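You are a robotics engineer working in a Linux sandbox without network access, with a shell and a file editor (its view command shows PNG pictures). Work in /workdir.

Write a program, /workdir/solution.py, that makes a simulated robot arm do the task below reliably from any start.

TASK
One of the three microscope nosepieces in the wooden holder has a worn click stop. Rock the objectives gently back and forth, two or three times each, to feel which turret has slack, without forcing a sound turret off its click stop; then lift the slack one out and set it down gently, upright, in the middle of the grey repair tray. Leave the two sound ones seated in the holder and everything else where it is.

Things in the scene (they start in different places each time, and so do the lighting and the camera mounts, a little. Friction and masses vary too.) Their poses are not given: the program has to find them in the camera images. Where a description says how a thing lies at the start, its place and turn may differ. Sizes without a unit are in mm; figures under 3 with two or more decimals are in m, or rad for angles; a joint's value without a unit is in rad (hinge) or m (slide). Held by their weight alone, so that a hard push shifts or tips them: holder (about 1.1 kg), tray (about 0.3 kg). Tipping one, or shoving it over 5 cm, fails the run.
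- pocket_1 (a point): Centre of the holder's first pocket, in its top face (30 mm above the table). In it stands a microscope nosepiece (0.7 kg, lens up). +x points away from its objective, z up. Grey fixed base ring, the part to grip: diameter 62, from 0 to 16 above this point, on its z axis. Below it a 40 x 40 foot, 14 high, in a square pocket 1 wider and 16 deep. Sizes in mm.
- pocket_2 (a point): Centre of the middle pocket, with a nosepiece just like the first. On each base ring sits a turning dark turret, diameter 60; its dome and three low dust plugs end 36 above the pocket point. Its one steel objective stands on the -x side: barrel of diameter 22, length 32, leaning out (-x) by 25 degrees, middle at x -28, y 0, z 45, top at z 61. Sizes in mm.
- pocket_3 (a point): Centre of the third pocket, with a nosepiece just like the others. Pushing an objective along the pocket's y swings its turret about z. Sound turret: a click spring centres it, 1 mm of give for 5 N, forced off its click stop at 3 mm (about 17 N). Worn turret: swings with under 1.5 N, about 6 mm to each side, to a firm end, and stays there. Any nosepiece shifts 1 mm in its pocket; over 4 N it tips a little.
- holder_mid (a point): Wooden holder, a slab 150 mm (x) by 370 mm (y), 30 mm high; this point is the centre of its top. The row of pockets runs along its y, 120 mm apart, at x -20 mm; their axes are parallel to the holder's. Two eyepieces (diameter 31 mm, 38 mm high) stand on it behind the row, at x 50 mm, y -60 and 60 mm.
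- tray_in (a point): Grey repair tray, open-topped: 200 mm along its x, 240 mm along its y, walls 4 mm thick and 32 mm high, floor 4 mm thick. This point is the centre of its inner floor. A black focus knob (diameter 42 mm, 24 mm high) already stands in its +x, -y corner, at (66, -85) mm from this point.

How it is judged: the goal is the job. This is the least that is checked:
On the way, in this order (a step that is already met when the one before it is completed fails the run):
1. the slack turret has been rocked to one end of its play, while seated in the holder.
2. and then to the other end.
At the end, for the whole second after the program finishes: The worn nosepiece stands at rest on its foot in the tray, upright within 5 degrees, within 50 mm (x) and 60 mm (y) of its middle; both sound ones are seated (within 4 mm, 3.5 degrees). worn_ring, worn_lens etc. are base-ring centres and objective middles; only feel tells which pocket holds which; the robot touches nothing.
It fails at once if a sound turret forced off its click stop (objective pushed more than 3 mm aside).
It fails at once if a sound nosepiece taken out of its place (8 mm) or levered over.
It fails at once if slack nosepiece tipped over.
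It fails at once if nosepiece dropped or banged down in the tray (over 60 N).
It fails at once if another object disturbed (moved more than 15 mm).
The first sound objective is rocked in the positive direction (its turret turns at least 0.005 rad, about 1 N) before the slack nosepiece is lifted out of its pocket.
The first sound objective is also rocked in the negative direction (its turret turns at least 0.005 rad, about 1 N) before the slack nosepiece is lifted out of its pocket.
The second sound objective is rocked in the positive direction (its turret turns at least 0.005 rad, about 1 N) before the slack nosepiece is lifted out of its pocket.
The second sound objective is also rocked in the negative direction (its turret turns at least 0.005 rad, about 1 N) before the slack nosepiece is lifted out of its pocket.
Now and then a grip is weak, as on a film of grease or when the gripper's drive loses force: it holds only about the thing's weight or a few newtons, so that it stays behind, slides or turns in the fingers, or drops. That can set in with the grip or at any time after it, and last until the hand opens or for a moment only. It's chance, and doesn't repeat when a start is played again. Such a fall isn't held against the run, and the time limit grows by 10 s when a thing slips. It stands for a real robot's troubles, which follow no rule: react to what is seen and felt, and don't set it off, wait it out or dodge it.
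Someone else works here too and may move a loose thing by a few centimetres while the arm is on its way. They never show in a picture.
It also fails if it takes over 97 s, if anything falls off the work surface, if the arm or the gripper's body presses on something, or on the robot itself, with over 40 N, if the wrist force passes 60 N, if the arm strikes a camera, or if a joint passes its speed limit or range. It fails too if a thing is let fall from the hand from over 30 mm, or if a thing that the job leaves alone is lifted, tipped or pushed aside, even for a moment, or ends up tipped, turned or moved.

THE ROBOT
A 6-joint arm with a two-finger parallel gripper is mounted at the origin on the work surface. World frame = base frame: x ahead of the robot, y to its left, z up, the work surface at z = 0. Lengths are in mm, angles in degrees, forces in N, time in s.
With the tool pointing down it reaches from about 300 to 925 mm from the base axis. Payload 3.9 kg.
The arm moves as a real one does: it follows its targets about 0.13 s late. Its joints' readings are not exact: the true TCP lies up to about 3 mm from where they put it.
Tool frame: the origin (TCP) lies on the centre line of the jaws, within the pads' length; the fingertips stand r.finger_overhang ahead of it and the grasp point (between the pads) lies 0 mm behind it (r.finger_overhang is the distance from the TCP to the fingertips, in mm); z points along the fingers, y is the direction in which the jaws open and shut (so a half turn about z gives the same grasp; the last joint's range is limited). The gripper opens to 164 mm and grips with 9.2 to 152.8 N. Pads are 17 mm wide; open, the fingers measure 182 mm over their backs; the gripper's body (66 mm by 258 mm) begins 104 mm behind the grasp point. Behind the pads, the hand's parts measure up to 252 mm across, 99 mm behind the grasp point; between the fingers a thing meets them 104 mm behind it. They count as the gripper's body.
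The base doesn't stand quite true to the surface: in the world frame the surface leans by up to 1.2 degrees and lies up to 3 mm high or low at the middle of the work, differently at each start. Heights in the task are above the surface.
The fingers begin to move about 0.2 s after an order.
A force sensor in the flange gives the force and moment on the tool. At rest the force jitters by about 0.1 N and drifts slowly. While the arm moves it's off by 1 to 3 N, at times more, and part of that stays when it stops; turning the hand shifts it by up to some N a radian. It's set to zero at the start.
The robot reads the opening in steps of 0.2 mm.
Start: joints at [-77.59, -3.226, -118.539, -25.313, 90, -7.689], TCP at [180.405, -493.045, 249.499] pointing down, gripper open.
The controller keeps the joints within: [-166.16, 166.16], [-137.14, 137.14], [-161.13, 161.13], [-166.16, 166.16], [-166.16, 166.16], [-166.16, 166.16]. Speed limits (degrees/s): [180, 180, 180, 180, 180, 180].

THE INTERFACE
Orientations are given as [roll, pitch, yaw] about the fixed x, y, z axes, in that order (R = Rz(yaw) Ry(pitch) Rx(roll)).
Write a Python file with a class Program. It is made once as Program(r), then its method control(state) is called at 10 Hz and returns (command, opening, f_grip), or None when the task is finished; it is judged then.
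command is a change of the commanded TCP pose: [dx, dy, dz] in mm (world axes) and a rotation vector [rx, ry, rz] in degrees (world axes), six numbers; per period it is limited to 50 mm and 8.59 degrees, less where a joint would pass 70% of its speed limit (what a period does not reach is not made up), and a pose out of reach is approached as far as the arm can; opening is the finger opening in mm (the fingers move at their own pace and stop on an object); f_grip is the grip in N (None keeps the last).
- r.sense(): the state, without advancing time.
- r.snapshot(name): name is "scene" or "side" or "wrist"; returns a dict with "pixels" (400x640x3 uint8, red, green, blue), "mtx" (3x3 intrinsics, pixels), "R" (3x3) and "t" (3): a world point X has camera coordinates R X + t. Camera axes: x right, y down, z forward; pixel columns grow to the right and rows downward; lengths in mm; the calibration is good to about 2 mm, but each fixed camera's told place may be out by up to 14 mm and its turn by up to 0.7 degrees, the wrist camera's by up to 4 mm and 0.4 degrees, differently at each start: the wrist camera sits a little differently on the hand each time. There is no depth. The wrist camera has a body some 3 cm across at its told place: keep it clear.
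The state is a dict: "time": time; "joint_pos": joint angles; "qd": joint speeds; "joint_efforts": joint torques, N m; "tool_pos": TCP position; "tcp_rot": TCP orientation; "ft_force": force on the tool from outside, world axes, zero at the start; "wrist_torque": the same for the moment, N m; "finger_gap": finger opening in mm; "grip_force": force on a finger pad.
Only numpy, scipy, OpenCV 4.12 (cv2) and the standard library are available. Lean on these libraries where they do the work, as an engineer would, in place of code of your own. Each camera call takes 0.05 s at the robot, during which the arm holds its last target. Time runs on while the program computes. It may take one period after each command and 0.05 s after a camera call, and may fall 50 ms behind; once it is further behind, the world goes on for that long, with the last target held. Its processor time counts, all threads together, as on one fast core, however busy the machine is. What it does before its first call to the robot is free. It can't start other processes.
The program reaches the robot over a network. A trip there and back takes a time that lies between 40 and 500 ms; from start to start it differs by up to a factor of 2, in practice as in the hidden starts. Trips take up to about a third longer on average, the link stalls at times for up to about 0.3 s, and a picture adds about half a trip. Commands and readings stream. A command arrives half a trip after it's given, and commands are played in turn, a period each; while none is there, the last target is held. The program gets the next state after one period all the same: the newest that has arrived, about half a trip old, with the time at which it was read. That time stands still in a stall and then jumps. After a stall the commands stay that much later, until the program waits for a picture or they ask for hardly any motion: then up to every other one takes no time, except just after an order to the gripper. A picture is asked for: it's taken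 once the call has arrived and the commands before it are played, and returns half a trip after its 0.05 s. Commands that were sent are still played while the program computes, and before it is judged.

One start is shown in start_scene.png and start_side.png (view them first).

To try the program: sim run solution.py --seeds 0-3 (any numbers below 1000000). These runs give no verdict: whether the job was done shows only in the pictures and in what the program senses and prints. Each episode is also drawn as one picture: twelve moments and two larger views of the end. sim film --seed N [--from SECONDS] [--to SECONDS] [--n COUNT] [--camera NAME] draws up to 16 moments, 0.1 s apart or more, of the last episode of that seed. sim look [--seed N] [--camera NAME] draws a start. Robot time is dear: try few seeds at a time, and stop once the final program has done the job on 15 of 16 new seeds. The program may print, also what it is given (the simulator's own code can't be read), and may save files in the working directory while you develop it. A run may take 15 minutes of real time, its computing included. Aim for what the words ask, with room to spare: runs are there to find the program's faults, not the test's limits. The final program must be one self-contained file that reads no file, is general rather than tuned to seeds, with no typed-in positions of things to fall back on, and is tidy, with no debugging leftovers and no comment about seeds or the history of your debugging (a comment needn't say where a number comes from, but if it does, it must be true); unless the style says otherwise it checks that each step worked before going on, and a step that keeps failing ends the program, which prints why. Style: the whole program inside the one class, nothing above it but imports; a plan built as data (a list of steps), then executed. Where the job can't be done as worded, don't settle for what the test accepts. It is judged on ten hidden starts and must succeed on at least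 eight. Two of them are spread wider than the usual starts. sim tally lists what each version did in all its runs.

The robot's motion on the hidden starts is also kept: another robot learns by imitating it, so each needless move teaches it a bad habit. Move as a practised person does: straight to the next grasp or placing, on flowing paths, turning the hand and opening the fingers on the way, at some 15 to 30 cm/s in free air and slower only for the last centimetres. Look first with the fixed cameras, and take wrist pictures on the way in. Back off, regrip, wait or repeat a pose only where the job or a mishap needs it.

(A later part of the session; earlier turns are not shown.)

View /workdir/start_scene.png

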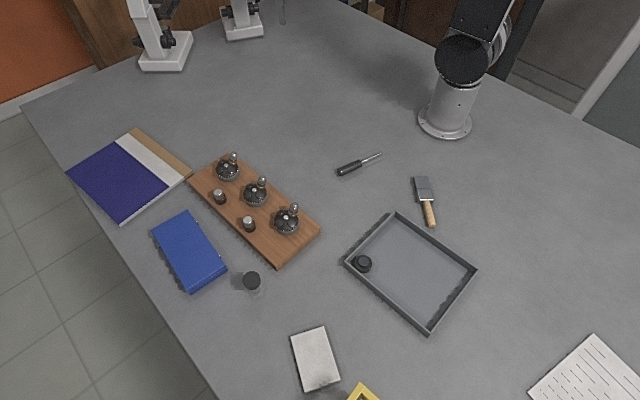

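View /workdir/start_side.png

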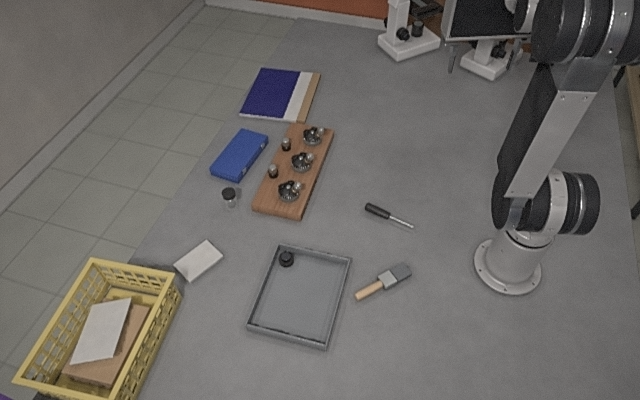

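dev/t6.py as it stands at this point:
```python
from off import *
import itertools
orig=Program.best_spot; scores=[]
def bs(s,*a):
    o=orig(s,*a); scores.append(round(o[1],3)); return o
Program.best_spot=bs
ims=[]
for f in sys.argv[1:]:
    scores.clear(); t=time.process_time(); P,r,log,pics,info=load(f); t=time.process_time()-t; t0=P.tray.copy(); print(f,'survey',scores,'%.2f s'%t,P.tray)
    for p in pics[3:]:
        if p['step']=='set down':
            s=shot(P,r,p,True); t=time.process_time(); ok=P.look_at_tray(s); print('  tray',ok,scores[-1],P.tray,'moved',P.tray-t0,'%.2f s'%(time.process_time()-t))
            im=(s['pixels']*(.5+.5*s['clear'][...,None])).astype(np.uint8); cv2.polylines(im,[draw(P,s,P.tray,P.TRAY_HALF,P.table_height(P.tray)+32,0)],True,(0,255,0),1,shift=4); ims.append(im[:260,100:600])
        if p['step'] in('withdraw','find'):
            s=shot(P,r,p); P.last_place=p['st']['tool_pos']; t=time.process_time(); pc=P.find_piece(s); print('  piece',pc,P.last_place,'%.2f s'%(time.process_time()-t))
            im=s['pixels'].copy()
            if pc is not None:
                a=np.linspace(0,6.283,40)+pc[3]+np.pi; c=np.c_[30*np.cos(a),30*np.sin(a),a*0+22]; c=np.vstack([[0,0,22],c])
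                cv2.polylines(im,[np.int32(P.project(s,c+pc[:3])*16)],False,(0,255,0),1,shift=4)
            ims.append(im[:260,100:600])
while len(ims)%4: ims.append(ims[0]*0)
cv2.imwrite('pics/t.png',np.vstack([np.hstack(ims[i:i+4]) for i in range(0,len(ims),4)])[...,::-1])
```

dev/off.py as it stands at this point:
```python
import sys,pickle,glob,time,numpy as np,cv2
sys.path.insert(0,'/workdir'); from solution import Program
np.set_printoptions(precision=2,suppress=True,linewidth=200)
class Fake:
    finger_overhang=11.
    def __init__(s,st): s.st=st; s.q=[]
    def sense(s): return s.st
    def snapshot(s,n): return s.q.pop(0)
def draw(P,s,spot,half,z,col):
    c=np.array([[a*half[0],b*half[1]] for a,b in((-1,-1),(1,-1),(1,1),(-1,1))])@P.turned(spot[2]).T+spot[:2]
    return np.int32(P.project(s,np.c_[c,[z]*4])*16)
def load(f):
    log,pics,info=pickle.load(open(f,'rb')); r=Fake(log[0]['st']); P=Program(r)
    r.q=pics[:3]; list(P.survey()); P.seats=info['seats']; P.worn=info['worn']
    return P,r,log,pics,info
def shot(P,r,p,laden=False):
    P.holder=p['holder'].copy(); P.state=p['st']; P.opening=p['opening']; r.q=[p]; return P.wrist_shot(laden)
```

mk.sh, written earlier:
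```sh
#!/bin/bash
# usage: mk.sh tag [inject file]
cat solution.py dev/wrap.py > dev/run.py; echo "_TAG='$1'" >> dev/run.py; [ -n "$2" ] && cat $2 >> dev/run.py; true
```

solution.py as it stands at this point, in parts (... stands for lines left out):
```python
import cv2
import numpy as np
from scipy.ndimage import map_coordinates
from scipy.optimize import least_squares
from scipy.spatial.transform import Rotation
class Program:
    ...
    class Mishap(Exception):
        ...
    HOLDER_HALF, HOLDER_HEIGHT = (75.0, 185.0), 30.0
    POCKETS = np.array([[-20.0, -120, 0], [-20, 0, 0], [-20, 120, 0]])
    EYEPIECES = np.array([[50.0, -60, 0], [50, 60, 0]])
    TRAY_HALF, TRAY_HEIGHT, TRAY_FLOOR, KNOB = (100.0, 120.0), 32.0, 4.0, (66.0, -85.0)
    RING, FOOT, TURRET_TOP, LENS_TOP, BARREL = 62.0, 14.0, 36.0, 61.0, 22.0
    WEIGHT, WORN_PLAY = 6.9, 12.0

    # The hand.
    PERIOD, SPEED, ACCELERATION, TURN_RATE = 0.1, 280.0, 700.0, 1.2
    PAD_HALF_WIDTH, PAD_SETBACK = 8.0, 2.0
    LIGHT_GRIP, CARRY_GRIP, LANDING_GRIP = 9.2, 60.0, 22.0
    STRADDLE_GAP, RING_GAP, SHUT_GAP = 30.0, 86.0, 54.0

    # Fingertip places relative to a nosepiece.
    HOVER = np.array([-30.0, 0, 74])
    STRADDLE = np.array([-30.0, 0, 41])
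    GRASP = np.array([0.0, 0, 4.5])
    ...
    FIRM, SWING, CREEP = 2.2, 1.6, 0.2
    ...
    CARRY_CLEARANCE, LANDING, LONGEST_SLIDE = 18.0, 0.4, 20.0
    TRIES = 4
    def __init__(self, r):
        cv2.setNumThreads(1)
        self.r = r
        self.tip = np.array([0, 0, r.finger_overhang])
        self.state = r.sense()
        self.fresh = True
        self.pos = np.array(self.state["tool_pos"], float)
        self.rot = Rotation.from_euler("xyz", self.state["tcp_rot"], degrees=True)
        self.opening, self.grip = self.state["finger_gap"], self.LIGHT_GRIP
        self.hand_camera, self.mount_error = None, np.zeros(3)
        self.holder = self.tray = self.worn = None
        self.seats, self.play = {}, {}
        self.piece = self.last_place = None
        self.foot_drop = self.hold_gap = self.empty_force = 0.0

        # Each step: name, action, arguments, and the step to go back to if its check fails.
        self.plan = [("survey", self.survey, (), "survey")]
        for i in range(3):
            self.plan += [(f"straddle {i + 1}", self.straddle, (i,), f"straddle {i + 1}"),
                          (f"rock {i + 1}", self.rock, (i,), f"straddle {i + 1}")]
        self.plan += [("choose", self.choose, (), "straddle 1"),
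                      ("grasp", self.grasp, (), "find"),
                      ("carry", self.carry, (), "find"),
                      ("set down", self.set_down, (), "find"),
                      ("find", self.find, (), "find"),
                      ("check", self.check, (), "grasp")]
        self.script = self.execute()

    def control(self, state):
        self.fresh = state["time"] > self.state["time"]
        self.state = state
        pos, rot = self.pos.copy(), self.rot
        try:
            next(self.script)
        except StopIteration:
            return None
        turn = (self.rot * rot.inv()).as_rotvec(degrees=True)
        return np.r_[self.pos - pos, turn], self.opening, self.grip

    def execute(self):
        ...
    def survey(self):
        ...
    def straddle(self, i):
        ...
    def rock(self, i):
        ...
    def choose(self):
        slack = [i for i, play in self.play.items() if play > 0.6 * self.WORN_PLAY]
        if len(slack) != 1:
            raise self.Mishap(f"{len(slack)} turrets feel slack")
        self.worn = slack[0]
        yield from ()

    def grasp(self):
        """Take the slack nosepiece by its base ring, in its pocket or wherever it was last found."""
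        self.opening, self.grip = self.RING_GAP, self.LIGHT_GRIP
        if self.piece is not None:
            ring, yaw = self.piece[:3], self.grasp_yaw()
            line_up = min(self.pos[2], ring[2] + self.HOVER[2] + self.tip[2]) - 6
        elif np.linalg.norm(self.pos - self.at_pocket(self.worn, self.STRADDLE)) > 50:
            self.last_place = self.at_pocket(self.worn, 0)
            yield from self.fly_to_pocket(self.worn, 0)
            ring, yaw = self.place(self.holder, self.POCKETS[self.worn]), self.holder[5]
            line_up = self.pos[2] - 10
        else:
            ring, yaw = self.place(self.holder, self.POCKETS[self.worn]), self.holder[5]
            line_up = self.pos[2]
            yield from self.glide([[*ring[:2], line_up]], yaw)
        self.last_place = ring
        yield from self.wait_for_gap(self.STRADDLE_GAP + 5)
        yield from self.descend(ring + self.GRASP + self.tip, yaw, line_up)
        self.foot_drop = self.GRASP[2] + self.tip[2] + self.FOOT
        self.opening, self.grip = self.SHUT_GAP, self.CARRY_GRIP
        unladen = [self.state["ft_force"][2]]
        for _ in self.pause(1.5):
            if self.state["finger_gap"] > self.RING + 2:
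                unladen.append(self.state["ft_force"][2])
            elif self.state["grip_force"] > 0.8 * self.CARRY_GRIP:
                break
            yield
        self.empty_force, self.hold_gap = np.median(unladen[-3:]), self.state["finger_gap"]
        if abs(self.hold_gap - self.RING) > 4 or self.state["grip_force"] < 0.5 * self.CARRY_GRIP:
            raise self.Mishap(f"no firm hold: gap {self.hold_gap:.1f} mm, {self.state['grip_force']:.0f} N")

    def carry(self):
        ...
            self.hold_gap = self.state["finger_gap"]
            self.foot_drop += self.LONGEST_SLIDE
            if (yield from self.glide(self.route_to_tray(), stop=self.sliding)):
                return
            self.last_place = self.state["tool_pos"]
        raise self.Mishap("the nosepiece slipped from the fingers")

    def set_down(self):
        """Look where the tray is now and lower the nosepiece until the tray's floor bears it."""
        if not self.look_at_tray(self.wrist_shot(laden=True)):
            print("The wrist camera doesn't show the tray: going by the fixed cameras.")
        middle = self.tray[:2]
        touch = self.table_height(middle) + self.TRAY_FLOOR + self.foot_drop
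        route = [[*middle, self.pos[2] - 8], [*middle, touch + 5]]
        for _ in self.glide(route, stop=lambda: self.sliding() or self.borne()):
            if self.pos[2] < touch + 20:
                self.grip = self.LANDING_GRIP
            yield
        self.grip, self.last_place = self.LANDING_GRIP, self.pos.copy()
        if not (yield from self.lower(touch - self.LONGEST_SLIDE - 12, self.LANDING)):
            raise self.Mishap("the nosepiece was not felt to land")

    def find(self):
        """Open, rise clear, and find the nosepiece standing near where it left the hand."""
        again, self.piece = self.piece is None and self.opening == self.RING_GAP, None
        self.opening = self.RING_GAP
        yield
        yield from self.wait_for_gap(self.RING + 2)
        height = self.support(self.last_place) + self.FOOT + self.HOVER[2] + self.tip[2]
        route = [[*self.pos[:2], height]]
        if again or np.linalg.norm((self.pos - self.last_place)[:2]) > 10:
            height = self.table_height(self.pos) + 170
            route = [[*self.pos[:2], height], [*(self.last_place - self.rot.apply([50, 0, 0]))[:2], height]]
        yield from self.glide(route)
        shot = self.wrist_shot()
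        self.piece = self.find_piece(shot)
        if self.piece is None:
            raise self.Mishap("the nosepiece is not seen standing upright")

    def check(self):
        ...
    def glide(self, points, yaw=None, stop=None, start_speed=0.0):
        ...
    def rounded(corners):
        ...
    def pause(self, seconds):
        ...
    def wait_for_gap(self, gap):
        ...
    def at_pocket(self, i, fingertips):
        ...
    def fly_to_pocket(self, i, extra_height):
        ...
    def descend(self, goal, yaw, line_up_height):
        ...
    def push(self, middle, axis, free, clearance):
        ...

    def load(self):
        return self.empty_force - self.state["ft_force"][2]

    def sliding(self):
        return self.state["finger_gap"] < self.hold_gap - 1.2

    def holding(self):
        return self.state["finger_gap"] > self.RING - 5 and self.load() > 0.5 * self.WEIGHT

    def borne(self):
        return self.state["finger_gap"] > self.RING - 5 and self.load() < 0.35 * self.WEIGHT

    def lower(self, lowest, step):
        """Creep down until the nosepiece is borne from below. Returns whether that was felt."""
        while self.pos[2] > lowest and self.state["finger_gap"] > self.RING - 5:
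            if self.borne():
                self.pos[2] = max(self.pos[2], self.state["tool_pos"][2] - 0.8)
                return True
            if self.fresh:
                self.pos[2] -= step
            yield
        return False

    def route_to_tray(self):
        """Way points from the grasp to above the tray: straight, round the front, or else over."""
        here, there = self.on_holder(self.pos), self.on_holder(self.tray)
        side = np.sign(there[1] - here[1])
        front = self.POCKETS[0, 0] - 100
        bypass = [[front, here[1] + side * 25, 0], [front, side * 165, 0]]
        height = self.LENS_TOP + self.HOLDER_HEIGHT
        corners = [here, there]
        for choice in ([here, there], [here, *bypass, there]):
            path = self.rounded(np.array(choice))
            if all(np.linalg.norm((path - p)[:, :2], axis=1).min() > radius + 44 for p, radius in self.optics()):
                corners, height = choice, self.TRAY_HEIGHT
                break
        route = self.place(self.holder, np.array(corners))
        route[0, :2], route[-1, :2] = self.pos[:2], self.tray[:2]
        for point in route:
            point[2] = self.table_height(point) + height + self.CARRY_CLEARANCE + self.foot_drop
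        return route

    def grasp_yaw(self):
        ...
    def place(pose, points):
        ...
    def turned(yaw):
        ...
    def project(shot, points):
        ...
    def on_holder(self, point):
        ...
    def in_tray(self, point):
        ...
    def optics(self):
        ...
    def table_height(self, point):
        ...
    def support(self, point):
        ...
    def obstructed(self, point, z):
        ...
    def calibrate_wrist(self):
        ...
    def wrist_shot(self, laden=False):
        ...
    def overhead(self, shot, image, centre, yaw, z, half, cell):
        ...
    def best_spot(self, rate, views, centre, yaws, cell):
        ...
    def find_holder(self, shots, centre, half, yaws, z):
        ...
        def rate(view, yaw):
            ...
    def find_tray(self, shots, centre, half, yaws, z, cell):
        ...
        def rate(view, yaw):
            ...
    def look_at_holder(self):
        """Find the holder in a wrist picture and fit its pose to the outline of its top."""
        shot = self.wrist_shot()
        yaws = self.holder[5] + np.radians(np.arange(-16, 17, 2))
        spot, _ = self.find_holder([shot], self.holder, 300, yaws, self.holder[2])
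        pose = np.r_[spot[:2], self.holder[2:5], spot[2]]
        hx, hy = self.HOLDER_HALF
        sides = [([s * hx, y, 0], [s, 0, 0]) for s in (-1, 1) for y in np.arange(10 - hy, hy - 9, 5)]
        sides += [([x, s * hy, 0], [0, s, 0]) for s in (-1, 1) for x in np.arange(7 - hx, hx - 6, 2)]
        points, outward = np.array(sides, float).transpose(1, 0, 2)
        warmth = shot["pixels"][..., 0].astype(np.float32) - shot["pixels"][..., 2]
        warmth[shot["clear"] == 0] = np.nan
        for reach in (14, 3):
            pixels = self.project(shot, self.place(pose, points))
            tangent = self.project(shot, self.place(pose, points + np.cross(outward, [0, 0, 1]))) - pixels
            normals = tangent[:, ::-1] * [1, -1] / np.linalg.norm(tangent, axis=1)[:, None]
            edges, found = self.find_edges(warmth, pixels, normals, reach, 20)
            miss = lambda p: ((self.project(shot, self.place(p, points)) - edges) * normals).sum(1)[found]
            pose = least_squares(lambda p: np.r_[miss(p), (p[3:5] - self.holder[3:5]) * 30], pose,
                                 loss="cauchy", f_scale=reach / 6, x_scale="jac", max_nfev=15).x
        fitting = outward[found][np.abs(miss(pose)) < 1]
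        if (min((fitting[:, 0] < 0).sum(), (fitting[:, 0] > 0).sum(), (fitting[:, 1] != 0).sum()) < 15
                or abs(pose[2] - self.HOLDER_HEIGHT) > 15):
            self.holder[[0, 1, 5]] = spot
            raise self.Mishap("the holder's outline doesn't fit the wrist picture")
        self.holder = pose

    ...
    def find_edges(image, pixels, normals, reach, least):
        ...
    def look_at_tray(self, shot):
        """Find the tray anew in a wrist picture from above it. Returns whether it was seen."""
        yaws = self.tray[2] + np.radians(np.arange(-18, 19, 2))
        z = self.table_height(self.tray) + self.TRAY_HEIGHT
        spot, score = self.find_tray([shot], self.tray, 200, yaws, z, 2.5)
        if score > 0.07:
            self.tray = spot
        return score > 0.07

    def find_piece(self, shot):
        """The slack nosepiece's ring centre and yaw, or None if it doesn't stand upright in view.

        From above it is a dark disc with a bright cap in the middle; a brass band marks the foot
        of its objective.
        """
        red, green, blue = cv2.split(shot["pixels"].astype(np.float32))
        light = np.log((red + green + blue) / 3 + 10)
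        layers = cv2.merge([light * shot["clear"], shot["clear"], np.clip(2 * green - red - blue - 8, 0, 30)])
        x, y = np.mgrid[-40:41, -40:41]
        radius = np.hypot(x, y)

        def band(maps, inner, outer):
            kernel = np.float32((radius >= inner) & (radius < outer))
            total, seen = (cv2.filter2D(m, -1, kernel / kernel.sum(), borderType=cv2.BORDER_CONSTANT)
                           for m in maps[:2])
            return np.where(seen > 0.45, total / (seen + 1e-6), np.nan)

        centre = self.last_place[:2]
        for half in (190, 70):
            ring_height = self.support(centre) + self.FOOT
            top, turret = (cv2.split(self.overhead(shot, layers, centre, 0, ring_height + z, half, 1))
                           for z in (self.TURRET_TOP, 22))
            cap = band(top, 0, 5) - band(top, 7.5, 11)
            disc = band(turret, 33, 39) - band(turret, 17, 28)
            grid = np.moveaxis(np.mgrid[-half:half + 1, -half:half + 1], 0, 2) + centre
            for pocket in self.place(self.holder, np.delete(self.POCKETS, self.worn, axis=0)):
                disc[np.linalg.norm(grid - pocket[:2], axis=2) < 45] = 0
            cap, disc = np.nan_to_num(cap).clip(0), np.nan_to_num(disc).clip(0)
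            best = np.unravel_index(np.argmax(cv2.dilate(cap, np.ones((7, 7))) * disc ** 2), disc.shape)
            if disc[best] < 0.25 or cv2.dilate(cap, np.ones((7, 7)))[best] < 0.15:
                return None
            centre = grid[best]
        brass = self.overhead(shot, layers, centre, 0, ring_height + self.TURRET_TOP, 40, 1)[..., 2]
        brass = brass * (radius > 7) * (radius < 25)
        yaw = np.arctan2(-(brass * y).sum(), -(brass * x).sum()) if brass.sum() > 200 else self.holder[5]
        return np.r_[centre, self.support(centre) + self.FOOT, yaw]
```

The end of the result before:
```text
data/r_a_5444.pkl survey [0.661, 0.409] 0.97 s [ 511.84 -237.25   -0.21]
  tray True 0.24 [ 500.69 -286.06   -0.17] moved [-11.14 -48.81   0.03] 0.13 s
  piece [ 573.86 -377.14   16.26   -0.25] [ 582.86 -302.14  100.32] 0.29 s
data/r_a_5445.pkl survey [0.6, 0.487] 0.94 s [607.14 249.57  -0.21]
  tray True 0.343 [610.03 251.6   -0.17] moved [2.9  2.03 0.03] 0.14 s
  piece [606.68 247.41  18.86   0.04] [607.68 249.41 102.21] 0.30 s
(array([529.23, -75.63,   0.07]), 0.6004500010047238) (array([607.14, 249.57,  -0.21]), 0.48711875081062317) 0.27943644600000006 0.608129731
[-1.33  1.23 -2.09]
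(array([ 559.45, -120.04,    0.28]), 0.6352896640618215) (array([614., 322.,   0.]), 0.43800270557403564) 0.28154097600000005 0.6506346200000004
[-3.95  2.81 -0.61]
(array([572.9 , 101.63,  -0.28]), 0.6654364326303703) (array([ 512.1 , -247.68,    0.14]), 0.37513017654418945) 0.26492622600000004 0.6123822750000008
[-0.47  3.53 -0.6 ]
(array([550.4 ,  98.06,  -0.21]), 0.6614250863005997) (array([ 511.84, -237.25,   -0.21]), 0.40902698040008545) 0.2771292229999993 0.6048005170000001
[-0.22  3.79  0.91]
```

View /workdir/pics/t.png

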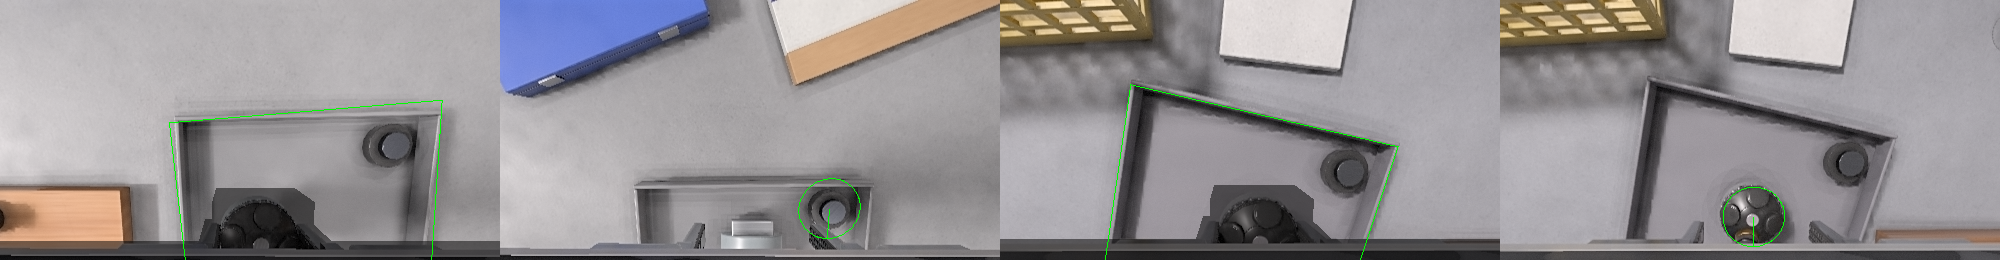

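```bash
cd /workdir; cat > dev/ed.py <<'E'
s=open('/workdir/solution.py').read()
def cut(a,b,new):
    global s
    i=s.index(a); j=s.index(b,i) if b else len(s); s=s[:i]+new+s[j:]
def rep(a,b):
    global s
    assert s.count(a)==1,(a,s.count(a)); s=s.replace(a,b)
def save(): open('/workdir/solution.py','w').write(s)
E
cat > /tmp/e.py <<'E'
exec(open('/workdir/dev/ed.py').read())
cut('        centre = self.last_place[:2]\n','        brass = self.overhead','''        sound = self.place(self.holder, np.delete(self.POCKETS, self.worn, axis=0))[:, :2]
        knob = self.tray[:2] + self.turned(self.tray[2]) @ self.KNOB
        centre = self.last_place[:2]
        for half in (190, 70):
            ring_height = self.support(centre) + self.FOOT
            top, turret = (cv2.split(self.overhead(shot, layers, centre, 0, ring_height + z, half, 1))
                           for z in (self.TURRET_TOP, 22))
            cap = np.nan_to_num(band(top, 0, 5) - band(top, 7.5, 11)).clip(0)
            disc = np.nan_to_num(band(turret, 33, 39) - band(turret, 17, 28)).clip(0)
            grid = np.moveaxis(np.mgrid[-half:half + 1, -half:half + 1], 0, 2) + centre
            for other in (*sound, knob):
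                disc[np.linalg.norm(grid - other, axis=2) < 35] = 0
            best = np.unravel_index(np.argmax(cap * disc ** 2), disc.shape)
            if disc[best] < 0.3 or cap[best] < 0.2:
                return None
            centre = grid[best]
''')
rep('''        shot = self.wrist_shot()
        self.piece = self.find_piece(shot)
''','''        self.piece = self.find_piece(self.wrist_shot())
''')
save()
E
python3 /tmp/e.py; python3 dev/t6.py data/r_a_*; dev/mk.sh b; sim run dev/run.py --seeds 2,4,5,6
```

```text
data/r_a_5444.pkl survey [0.661, 0.409] 0.92 s [ 511.84 -237.25   -0.21]
  tray True 0.24 [ 500.69 -286.06   -0.17] moved [-11.14 -48.81   0.03] 0.14 s
  piece None [ 582.86 -302.14  100.32] 0.27 s
data/r_a_5445.pkl survey [0.6, 0.487] 0.97 s [607.14 249.57  -0.21]
  tray True 0.343 [610.03 251.6   -0.17] moved [2.9  2.03 0.03] 0.12 s
  piece [607.68 248.41  18.89   0.04] [607.68 249.41 102.21] 0.25 s
seed 2: ran (41.94 s, 0.33 s of it while the program computed)
  peaks (forces smoothed over 0.04 s; joint_speed as a share of its limit): {'wrist_N': 8.78, 'joint_speed': 0.21}
  printed:
    Pocket 1: 13.2 mm of play.
    Pocket 2: 1.8 mm of play.
    Pocket 3: 2.1 mm of play.
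    Done: the nosepiece from pocket 1 stands in the tray.
    /workdir/data/r_b_7571.pkl
seed 4: ran (41.5 s, 0.32 s of it while the program computed)
  peaks (forces smoothed over 0.04 s; joint_speed as a share of its limit): {'wrist_N': 9.85, 'joint_speed': 0.19}
  printed:
    Pocket 1: 1.9 mm of play.
    Pocket 2: 1.8 mm of play.
    Pocket 3: 12.8 mm of play.
    Done: the nosepiece from pocket 3 stands in the tray.
    /workdir/data/r_b_7573.pkl
seed 5: ran (41.58 s, 0.28 s of it while the program computed)
  peaks (forces smoothed over 0.04 s; joint_speed as a share of its limit): {'wrist_N': 9.33, 'joint_speed': 0.26}
  printed:
    Pocket 1: 13.2 mm of play.
    Pocket 2: 1.9 mm of play.
    Pocket 3: 2.1 mm of play.
    Done: the nosepiece from pocket 1 stands in the tray.
    /workdir/data/r_b_7577.pkl
seed 6: ran (41.79 s, 0.31 s of it while the program computed)
  peaks (forces smoothed over 0.04 s; joint_speed as a share of its limit): {'wrist_N': 8.86, 'joint_speed': 0.22}
  printed:
    Pocket 1: 13.0 mm of play.
    Pocket 2: 2.2 mm of play.
    Pocket 3: 2.1 mm of play.
    Done: the nosepiece from pocket 1 stands in the tray.
    /workdir/data/r_b_7580.pkl
seed 2 drawn, picture: /workdir/pics/film_14_2.png
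seed 4 drawn, picture: /workdir/pics/film_14_4.png
seed 5 drawn, picture: /workdir/pics/film_14_5.png
seed 6 drawn, picture: /workdir/pics/film_14_6.png
4 run
```

```bash
cd /workdir; cat > dev/sum.py <<'E'
from off import *
for f in sys.argv[1:]:
    log,pics,info=pickle.load(open(f,'rb'))
    g=lambda n:[l for l in log if l['step'].startswith(n)]
    out=[]
    for i in '123':
        L=g('rock '+i); k=log.index(L[-1]) if False else max(j for j,l in enumerate(log) if l['step']=='rock '+i); L=L+log[k+1:k+5]
        F=np.array([2*l['st']['grip_force'] for l in L]); seg=np.split(F,np.where(F==0)[0]); out.append([round(float(s.max()),1) for s in seg if len(s) and s.max()>0])
    st=max([2*l['st']['grip_force'] for i in '123' for l in g('straddle '+i)[7:]]+[0])
    sd=g('set down'); P=Program(Fake(log[0]['st'])); P.holder=info['holder']; P.seats=info['seats']
    land=''
    if sd:
        k=max(j for j,l in enumerate(log) if l['step']=='set down'); touch=P.table_height(info['tray'])+4+info['foot_drop']
        land='land err %.1f F %.0f t %.1f'%(sd[-1]['st']['tool_pos'][2]-.45-touch,max(l['st']['ft_force'][2] for l in log[k-3:k+6])-info['empty_force']+6.9,sd[-1]['st']['time']-sd[0]['st']['time'])
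    gr=g('grasp'); c=g('carry')
    print(f[5:],out,'strad %.1f'%st,land,'mount',info['mount_error'],'rtt %.2f'%(pics[2]['st']['time']/3),'gripF',np.abs(np.array([l['st']['ft_force'] for l in gr[-3:]+c[:6]])-gr[-5]['st']['ft_force']).max(0) if c else '','holder',info['holder'][:2].round(),np.degrees(info['holder'][5]).round(), 'moved',np.round(info['holder'][:2]-pics[3]['holder'][:2]),np.round(info['tray'][:2]-pics[3]['tray'][:2]))
E
python3 dev/sum.py data/r_b_*;  python3 dev/t6.py data/r_b_*; cp pics/t.png pics/t3.png; python3 dev/plot.py data/r_b_7573.pkl
```

View /workdir/pics/t3.png

View /workdir/pics/t.png

View /workdir/pics/film_14_4.png

```text
r_b_7571.pkl [[3.7, 4.3, 4.1, 4.5], [3.0, 4.0, 3.7, 2.3], [3.7, 3.5, 3.9, 2.7]] strad 0.0 land err -0.2 F 16 t 2.8 mount [-0.22  3.79  0.91] rtt 0.19 gripF [2.03 0.56 8.54] holder [546.  76.] -14.0 moved [ -4. -22.] [-16. -50.]
r_b_7573.pkl [[3.6, 3.8, 4.1, 2.6], [2.8, 3.6, 3.8, 2.5], [3.0, 5.3, 3.7, 4.7]] strad 0.0 land err -2.5 F 15 t 3.3 mount [-1.2  -1.02  2.43] rtt 0.14 gripF [3.23 1.3  6.31] holder [641.  88.] -15.0 moved [10. -5.] [ -3. -25.]
r_b_7577.pkl [[3.8, 3.6, 5.1, 3.4], [3.3, 3.0, 3.6, 3.8], [3.1, 3.3, 3.5, 3.6]] strad 0.0 land err 1.8 F 15 t 2.1 mount [-0.07 -2.85  0.3 ] rtt 0.21 gripF [2.07 2.95 9.01] holder [ 439. -157.] -8.0 moved [ -3. -11.] [-9.  5.]
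r_b_7580.pkl [[3.1, 4.3, 4.0, 3.5], [3.2, 3.8, 3.9, 4.1], [2.8, 3.7, 3.4, 3.5]] strad 0.0 land err 0.6 F 13 t 2.3 mount [-0.1   1.96 -2.98] rtt 0.14 gripF [1.35 0.8  7.81] holder [571. 210.] -5.0 moved [-4. -5.] [-12. -22.]
data/r_b_7571.pkl survey [0.661, 0.409] 0.98 s [ 511.84 -237.25   -0.21]
  tray True 0.238 [ 496.03 -287.56   -0.21] moved [-15.81 -50.31   0.  ] 0.14 s
  piece [ 497.   -289.86   16.45   -0.25] [ 496.   -287.86  100.09] 0.29 s
data/r_b_7573.pkl survey [0.62, 0.464] 0.90 s [ 480.18 -266.88   -0.14]
  tray True 0.233 [ 476.7  -291.64   -0.14] moved [ -3.48 -24.76   0.  ] 0.13 s
  piece [ 477.72 -292.88   25.27   -0.25] [ 476.72 -291.88  108.59] 0.28 s
data/r_b_7577.pkl survey [0.638, 0.479] 0.94 s [611.93 224.02  -0.21]
  tray True 0.267 [602.83 228.86  -0.24] moved [-9.1   4.84 -0.03] 0.11 s
  piece [603.83 226.7   21.7   -0.14] [602.83 228.7  105.56] 0.22 s
data/r_b_7580.pkl survey [0.651, 0.468] 0.89 s [ 510.21 -167.63   -0.07]
  tray True 0.232 [ 498.66 -189.38   -0.07] moved [-11.55 -21.75   0.  ] 0.12 s
  piece [ 501.58 -190.68   21.02   -0.08] [ 498.58 -189.68  104.36] 0.28 s
{'holder': array([640.94,  88.36,  30.97,  -0.  ,   0.02,  -0.25]), 'tray': array([ 476.7 , -291.64,   -0.14]), 'seats': {0: np.float64(33.39816062687296), 1: np.float64(32.59159966273439), 2: np.float64(30.87174518617392)}, 'play': {0: np.float64(1.9225386015128922), 1: np.float64(1.812943243430345), 2: np.float64(12.770690644314486)}, 'worn': 2, 'mount_error': array([-1.2 , -1.02,  2.43]), 'foot_drop': np.float64(29.5), 'empty_force': np.float64(0.6276092289544901)}
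```

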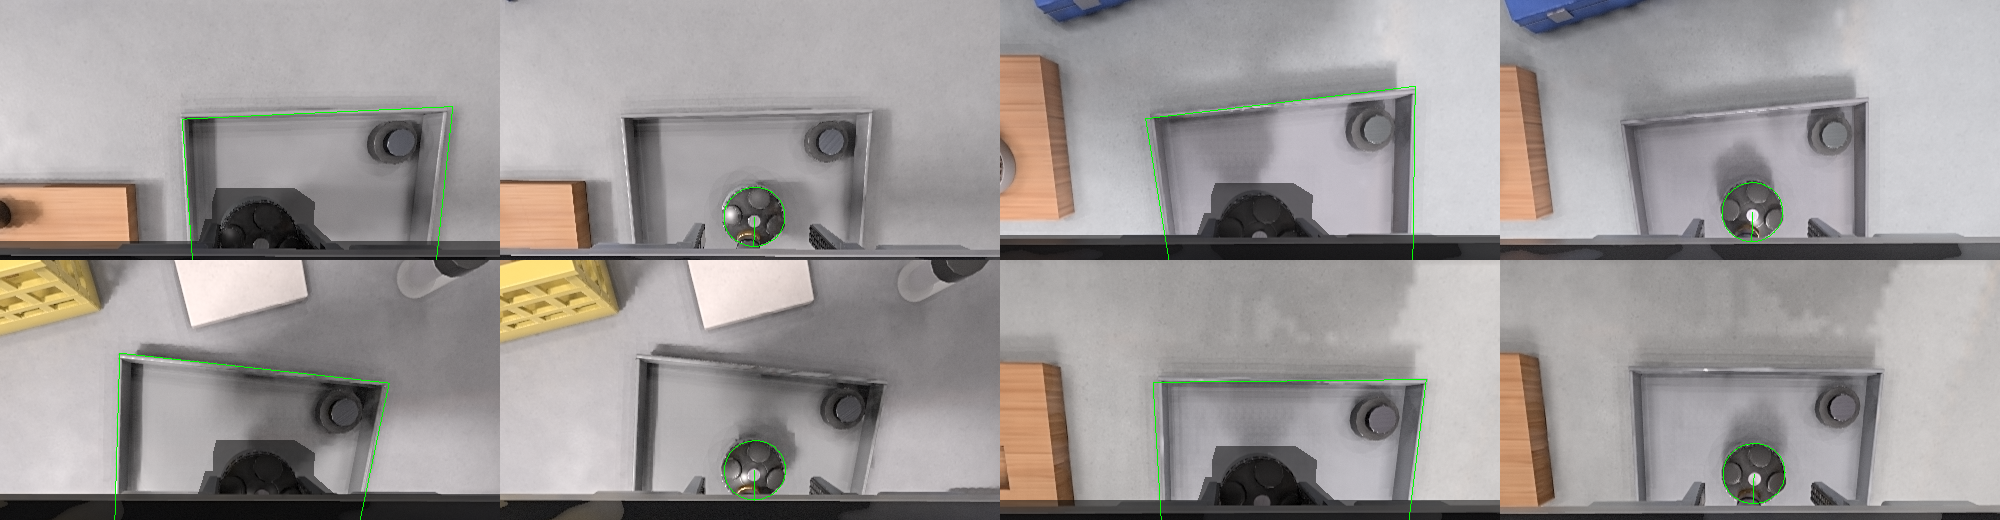

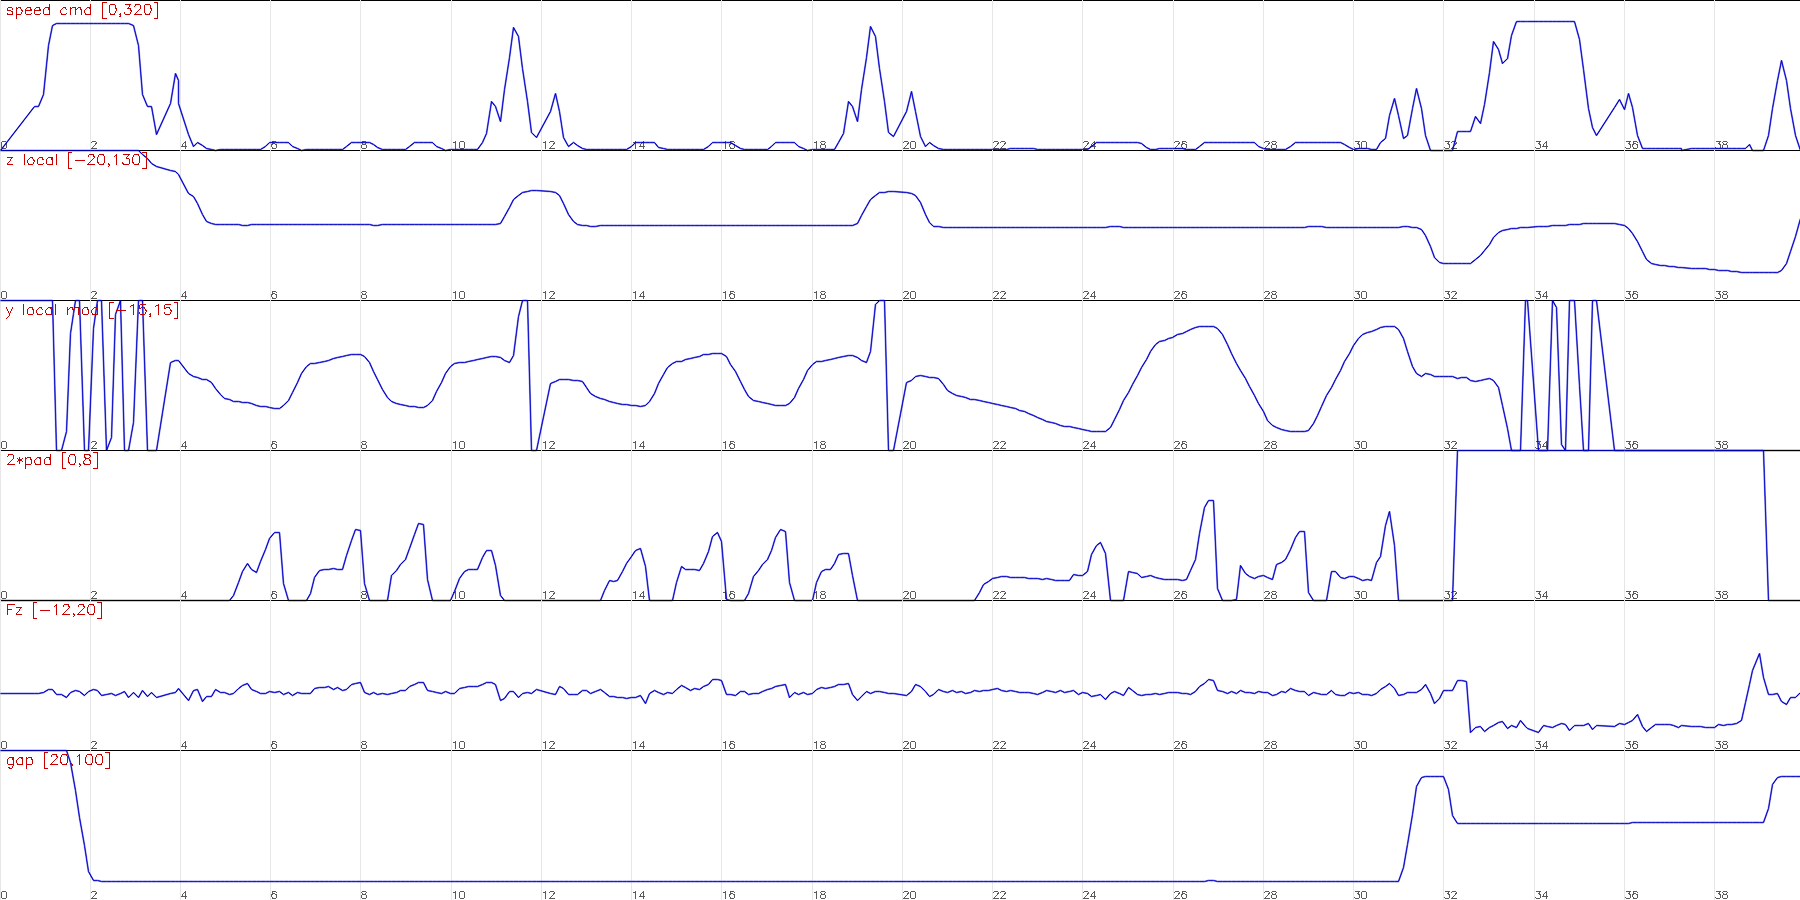

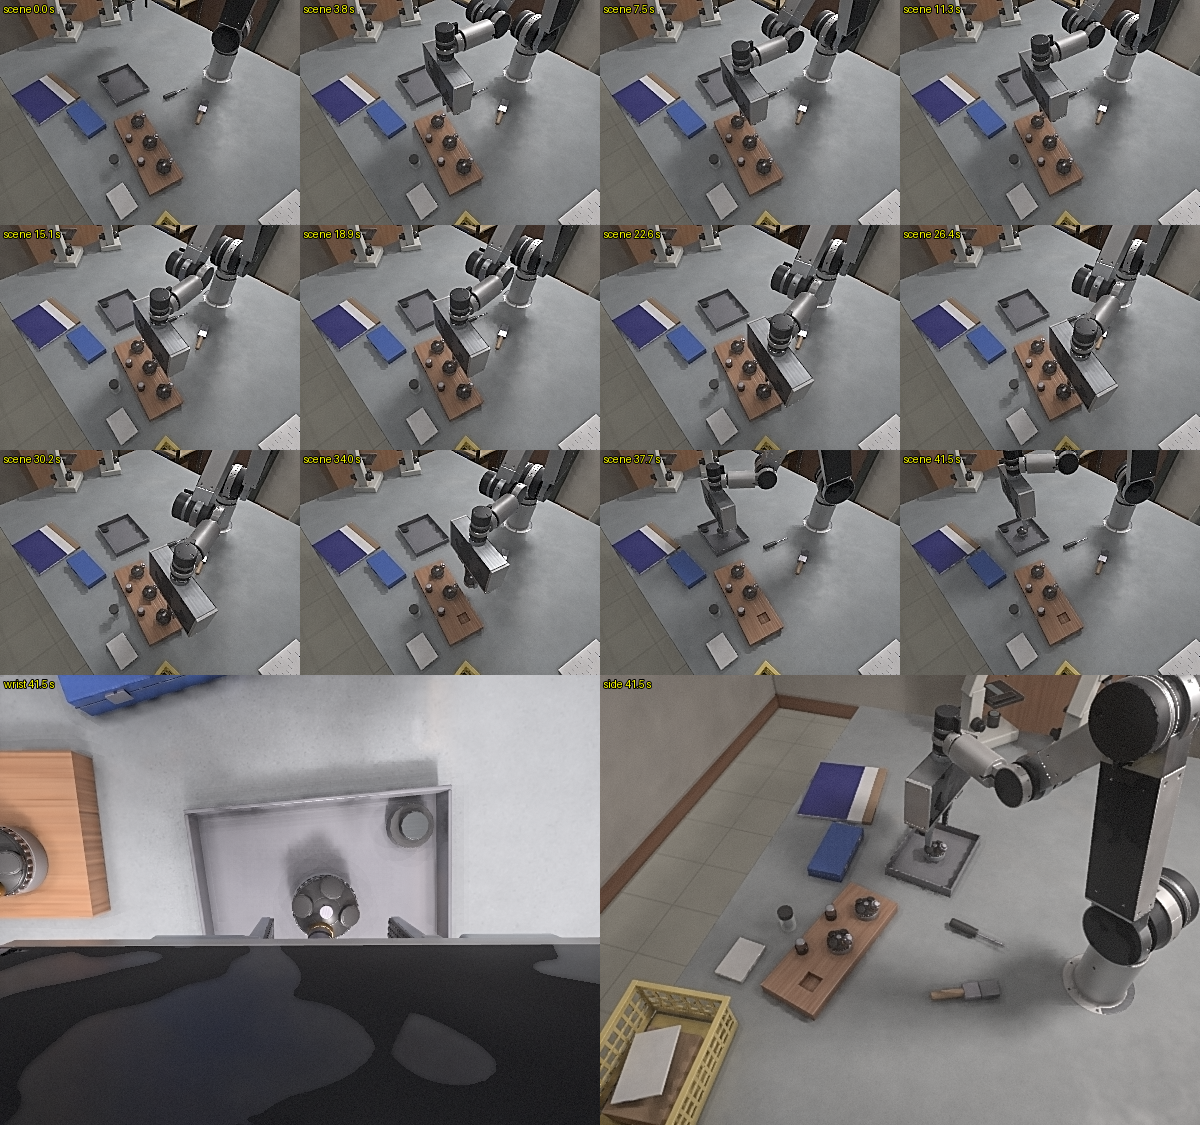

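```bash
cd /workdir; cat > /tmp/e.py <<'E'
exec(open('/workdir/dev/ed.py').read())
cut('''                      ("grasp", self.grasp''','        self.script','''                      ("reach", self.reach, (), "find"),
                      ("close", self.close, (), "find"),
                      ("lift", self.lift, (), "reach"),
                      ("carry", self.carry, (), "find"),
                      ("set down", self.set_down, (), "find"),
                      ("find", self.find, (), "find"),
                      ("check", self.check, (), "reach")]
''')
cut('    def grasp(self)','    def set_down','''    def reach(self):
        """Bring the open fingers round the slack nosepiece's base ring, wherever it stands."""
        self.opening, self.grip = self.RING_GAP, self.LANDING_GRIP
        yield
        if self.piece is None:
            self.last_place = self.at_pocket(self.worn, 0)
            if np.linalg.norm(self.pos - self.at_pocket(self.worn, self.STRADDLE)) > 50:
                yield from self.fly_to_pocket(self.worn, 0)
            self.piece = np.r_[self.place(self.holder, self.POCKETS[self.worn]), self.holder[5]]
            line_up = min(self.pos[2] + 3, self.at_pocket(self.worn, self.HOVER)[2] - 12)
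        else:
            yield from self.wait_for_gap(self.RING + 2)
            line_up = min(self.pos[2], self.piece[2] + self.HOVER[2] + self.tip[2])
        self.last_place = self.piece[:3]
        yield from self.descend(self.piece[:3] + self.GRASP + self.tip, self.grasp_yaw(), line_up)

    def close(self):
        """Shut the fingers on the ring, and note what the force sensor reads without its weight."""
        self.opening, self.grip = self.SHUT_GAP, self.CARRY_GRIP
        unladen, shut = [self.state["ft_force"][2]], 0
        for _ in self.pause(2):
            if self.state["finger_gap"] > self.RING + 1:
                unladen.append(self.state["ft_force"][2])
            elif self.state["grip_force"] > 0.8 * self.CARRY_GRIP or shut >= 3:
                break
            else:
                shut += self.fresh
            yield
        self.empty_force, self.hold_gap = np.median(unladen[-3:]), self.state["finger_gap"]
        self.foot_drop = self.GRASP[2] + self.tip[2] + self.FOOT
        if abs(self.hold_gap - self.RING) > 4:
            raise self.Mishap(f"the fingers shut to {self.hold_gap:.1f} mm, not on the ring")

    def lift(self):
        """Draw the nosepiece straight up and feel that its weight comes along."""
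        start = self.pos[2]
        for _ in self.pause(1.5):
            if self.pos[2] > start + 15 and self.holding() and not self.sliding() and not self.weak():
                return
            if self.sliding() or self.weak() or self.state["tool_pos"][2] > start + 10:
                break
            self.pos[2] = min(self.pos[2] + 4, start + 20)
            yield
        if self.pos[2] > start + 3:
            yield from self.glide([[*self.pos[:2], start + 3]], stop=lambda: not self.holding())
        raise self.Mishap("the grip is too weak to lift the nosepiece")

    def carry(self):
        """Carry the nosepiece to above the tray; higher, if it slides down in the fingers."""
        if (yield from self.glide(self.route_to_tray(), stop=self.sliding, start_speed=40)):
            return
        self.last_place = self.state["tool_pos"]
        yield from self.pause(0.3)
        if self.holding():
            print("The nosepiece has slid down in the fingers: carrying it higher.")
            self.hold_gap = self.state["finger_gap"]
            self.foot_drop += self.LONGEST_SLIDE
            if (yield from self.glide(self.route_to_tray(), stop=self.sliding)):
                return
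            self.last_place = self.state["tool_pos"]
        raise self.Mishap("the nosepiece slipped from the fingers")

''')
rep('''        if not self.look_at_tray(self.wrist_shot(laden=True)):
            print("The wrist camera doesn't show the tray: going by the fixed cameras.")
''','''        self.last_place = self.pos.copy()
        if not self.look_at_tray(self.wrist_shot(laden=True)):
            print("The wrist camera doesn't show the tray: looking with the fixed cameras.")
            shots = [self.r.snapshot("scene"), self.r.snapshot("side")]
            self.tray, _ = self.find_tray(shots, self.tray, 240, self.tray[2] + self.NEAR_YAWS,
                                          self.TRAY_HEIGHT, 4.0)
''')
rep('''        self.piece = self.find_piece(self.wrist_shot())
''','''        shot = self.wrist_shot()
        if np.linalg.norm(self.pos[:2] - self.tray[:2]) < 120:
            self.look_at_tray(shot)
        self.piece = self.find_piece(shot)
''')
rep('''        yaws = self.tray[2] + np.radians(np.arange(-18, 19, 2))
''','')
rep('self.tray, 200, yaws, z, 2.5)','self.tray, 200, self.tray[2] + self.NEAR_YAWS, z, 2.5)')
rep('''        yaws = self.holder[5] + np.radians(np.arange(-16, 17, 2))
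        spot, _ = self.find_holder([shot], self.holder, 300, yaws, self.holder[2])
''','''        spot, _ = self.find_holder([shot], self.holder, 300, self.holder[5] + self.NEAR_YAWS, self.holder[2])
''')
rep('''        if score > 0.07:
            self.tray = spot
        return score > 0.07
''','''        seen = score > 0.12
        if seen:
            self.tray = spot
        return seen
''')
rep('''    TRIES = 4
''','''
    NEAR_YAWS = np.radians(np.arange(-18, 19, 2))
    TRIES = 4
''')
rep('''    def holding(self):''','''    def weak(self):
        return self.state["grip_force"] < 0.5 * self.CARRY_GRIP

    def holding(self):''')
rep('''            if all(np.linalg.norm((path - p)[:, :2], axis=1).min() > radius + 44 for p, radius in self.optics()):
''','''            room = min(np.linalg.norm(path - p, axis=1).min() - radius for p, radius in self.optics())
            nearest = np.linalg.norm(self.place(self.holder, path)[:, :2], axis=1).min()
            if room > 44 and nearest > self.LEAST_REACH:
''')
rep('''    PAD_HALF_WIDTH, PAD_SETBACK = 8.0, 2.0
''','''    LEAST_REACH = 315.0
    PAD_HALF_WIDTH, PAD_SETBACK = 8.0, 2.0
''')
rep('def lower(self, lowest, step)','def lower(self, lowest)'); rep('self.pos[2] -= step','self.pos[2] -= self.LANDING'); rep('- 12, self.LANDING))','- 12))')
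save()
E
python3 /tmp/e.py
cat > dev/inj.py <<'E'
_W=Program
class Program(_W):
    """Dev only: skips the rocking and lets go of the piece once, at a chosen moment."""
    def __init__(s,r):
        import fcntl
        with open('/workdir/dev/cases.txt','r+') as f:
            fcntl.flock(f,fcntl.LOCK_EX); L=f.read().splitlines(); f.seek(0); f.truncate(); f.write('\n'.join(L[1:]))
        s.case=eval(L[0]); print(s.case); s.n=0
        super().__init__(r)
    def rock(s,i):
        s.play[i]=13 if i==s.case['pocket'] else 2
        yield
    def inject(s,c):
        if s._step==s.case['step'] or s.n: s.n+=1
        if s.case['at']<=s.n<s.case['at']+s.case['n']: return c[0],max(c[1],s.case['gap']),c[2]
        return c
E
cat > dev/cases.txt <<'E'
dict(pocket=2,step='lift',at=1,n=5,gap=64)
dict(pocket=1,step='carry',at=3,n=5,gap=64)
dict(pocket=1,step='carry',at=10,n=5,gap=64)
dict(pocket=0,step='set down',at=1,n=5,gap=64)
E
dev/mk.sh c dev/inj.py; sim run dev/run.py --seeds 7-10
```

```text
seed 7: ran (17.74 s, 0.35 s of it while the program computed)
  peaks (forces smoothed over 0.04 s; joint_speed as a share of its limit): {'wrist_N': 9.65, 'joint_speed': 0.2}
  printed:
    {'pocket': 2, 'step': 'lift', 'at': 1, 'n': 5, 'gap': 64}
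    9.7 s, lift: the grip is too weak to lift the nosepiece
    Done: the nosepiece from pocket 3 stands in the tray.
    /workdir/data/r_c_11656.pkl
seed 8: ran (26.59 s, 0.53 s of it while the program computed)
  peaks (forces smoothed over 0.04 s; joint_speed as a share of its limit): {'wrist_N': 9.83, 'joint_speed': 0.25}
  printed:
    {'pocket': 1, 'step': 'carry', 'at': 10, 'n': 5, 'gap': 64}
    13.5 s, carry: the nosepiece slipped from the fingers
    15.4 s, check: the nosepiece stands 190 mm from the middle of the tray
    17.9 s, close: the fingers shut to 54.5 mm, not on the ring
    19.0 s, check: the nosepiece stands 198 mm from the middle of the tray
    20.9 s, close: the fingers shut to 54.2 mm, not on the ring
    22.0 s, check: the nosepiece stands 206 mm from the middle of the tray
    23.9 s, close: the fingers shut to 54.5 mm, not on the ring
    25.0 s, check: the nosepiece stands 215 mm from the middle of the tray
    Giving up: 'check' keeps failing (the nosepiece stands 215 mm from the middle of the tray).
    /workdir/data/r_c_11659.pkl
seed 9: ran (16.85 s, 0.46 s of it while the program computed)
  peaks (forces smoothed over 0.04 s; joint_speed as a share of its limit): {'wrist_N': 9.16, 'joint_speed': 0.29}
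  printed:
    {'pocket': 1, 'step': 'carry', 'at': 3, 'n': 5, 'gap': 64}
    12.2 s, carry: the nosepiece slipped from the fingers
    13.9 s, find: the nosepiece is not seen standing upright
    14.4 s, find: the nosepiece is not seen standing upright
    14.8 s, find: the nosepiece is not seen standing upright
    15.3 s, find: the nosepiece is not seen standing upright
    Giving up: 'find' keeps failing (the nosepiece is not seen standing upright).
    /workdir/data/r_c_11657.pkl
seed 10: ran (18.48 s, 0.53 s of it while the program computed)
  peaks (forces smoothed over 0.04 s; joint_speed as a share of its limit): {'wrist_N': 9.19, 'joint_speed': 0.2}
  printed:
    {'pocket': 0, 'step': 'set down', 'at': 1, 'n': 5, 'gap': 64}
    14.7 s, find: the nosepiece is not seen standing upright
    16.1 s, find: the nosepiece is not seen standing upright
    16.5 s, find: the nosepiece is not seen standing upright
    16.9 s, find: the nosepiece is not seen standing upright
    Giving up: 'find' keeps failing (the nosepiece is not seen standing upright).
    /workdir/data/r_c_11660.pkl
seed 7 drawn, picture: /workdir/pics/film_18_7.png
seed 8 drawn, picture: /workdir/pics/film_18_8.png
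seed 9 drawn, picture: /workdir/pics/film_18_9.png
seed 10 drawn, picture: /workdir/pics/film_18_10.png
4 run
```

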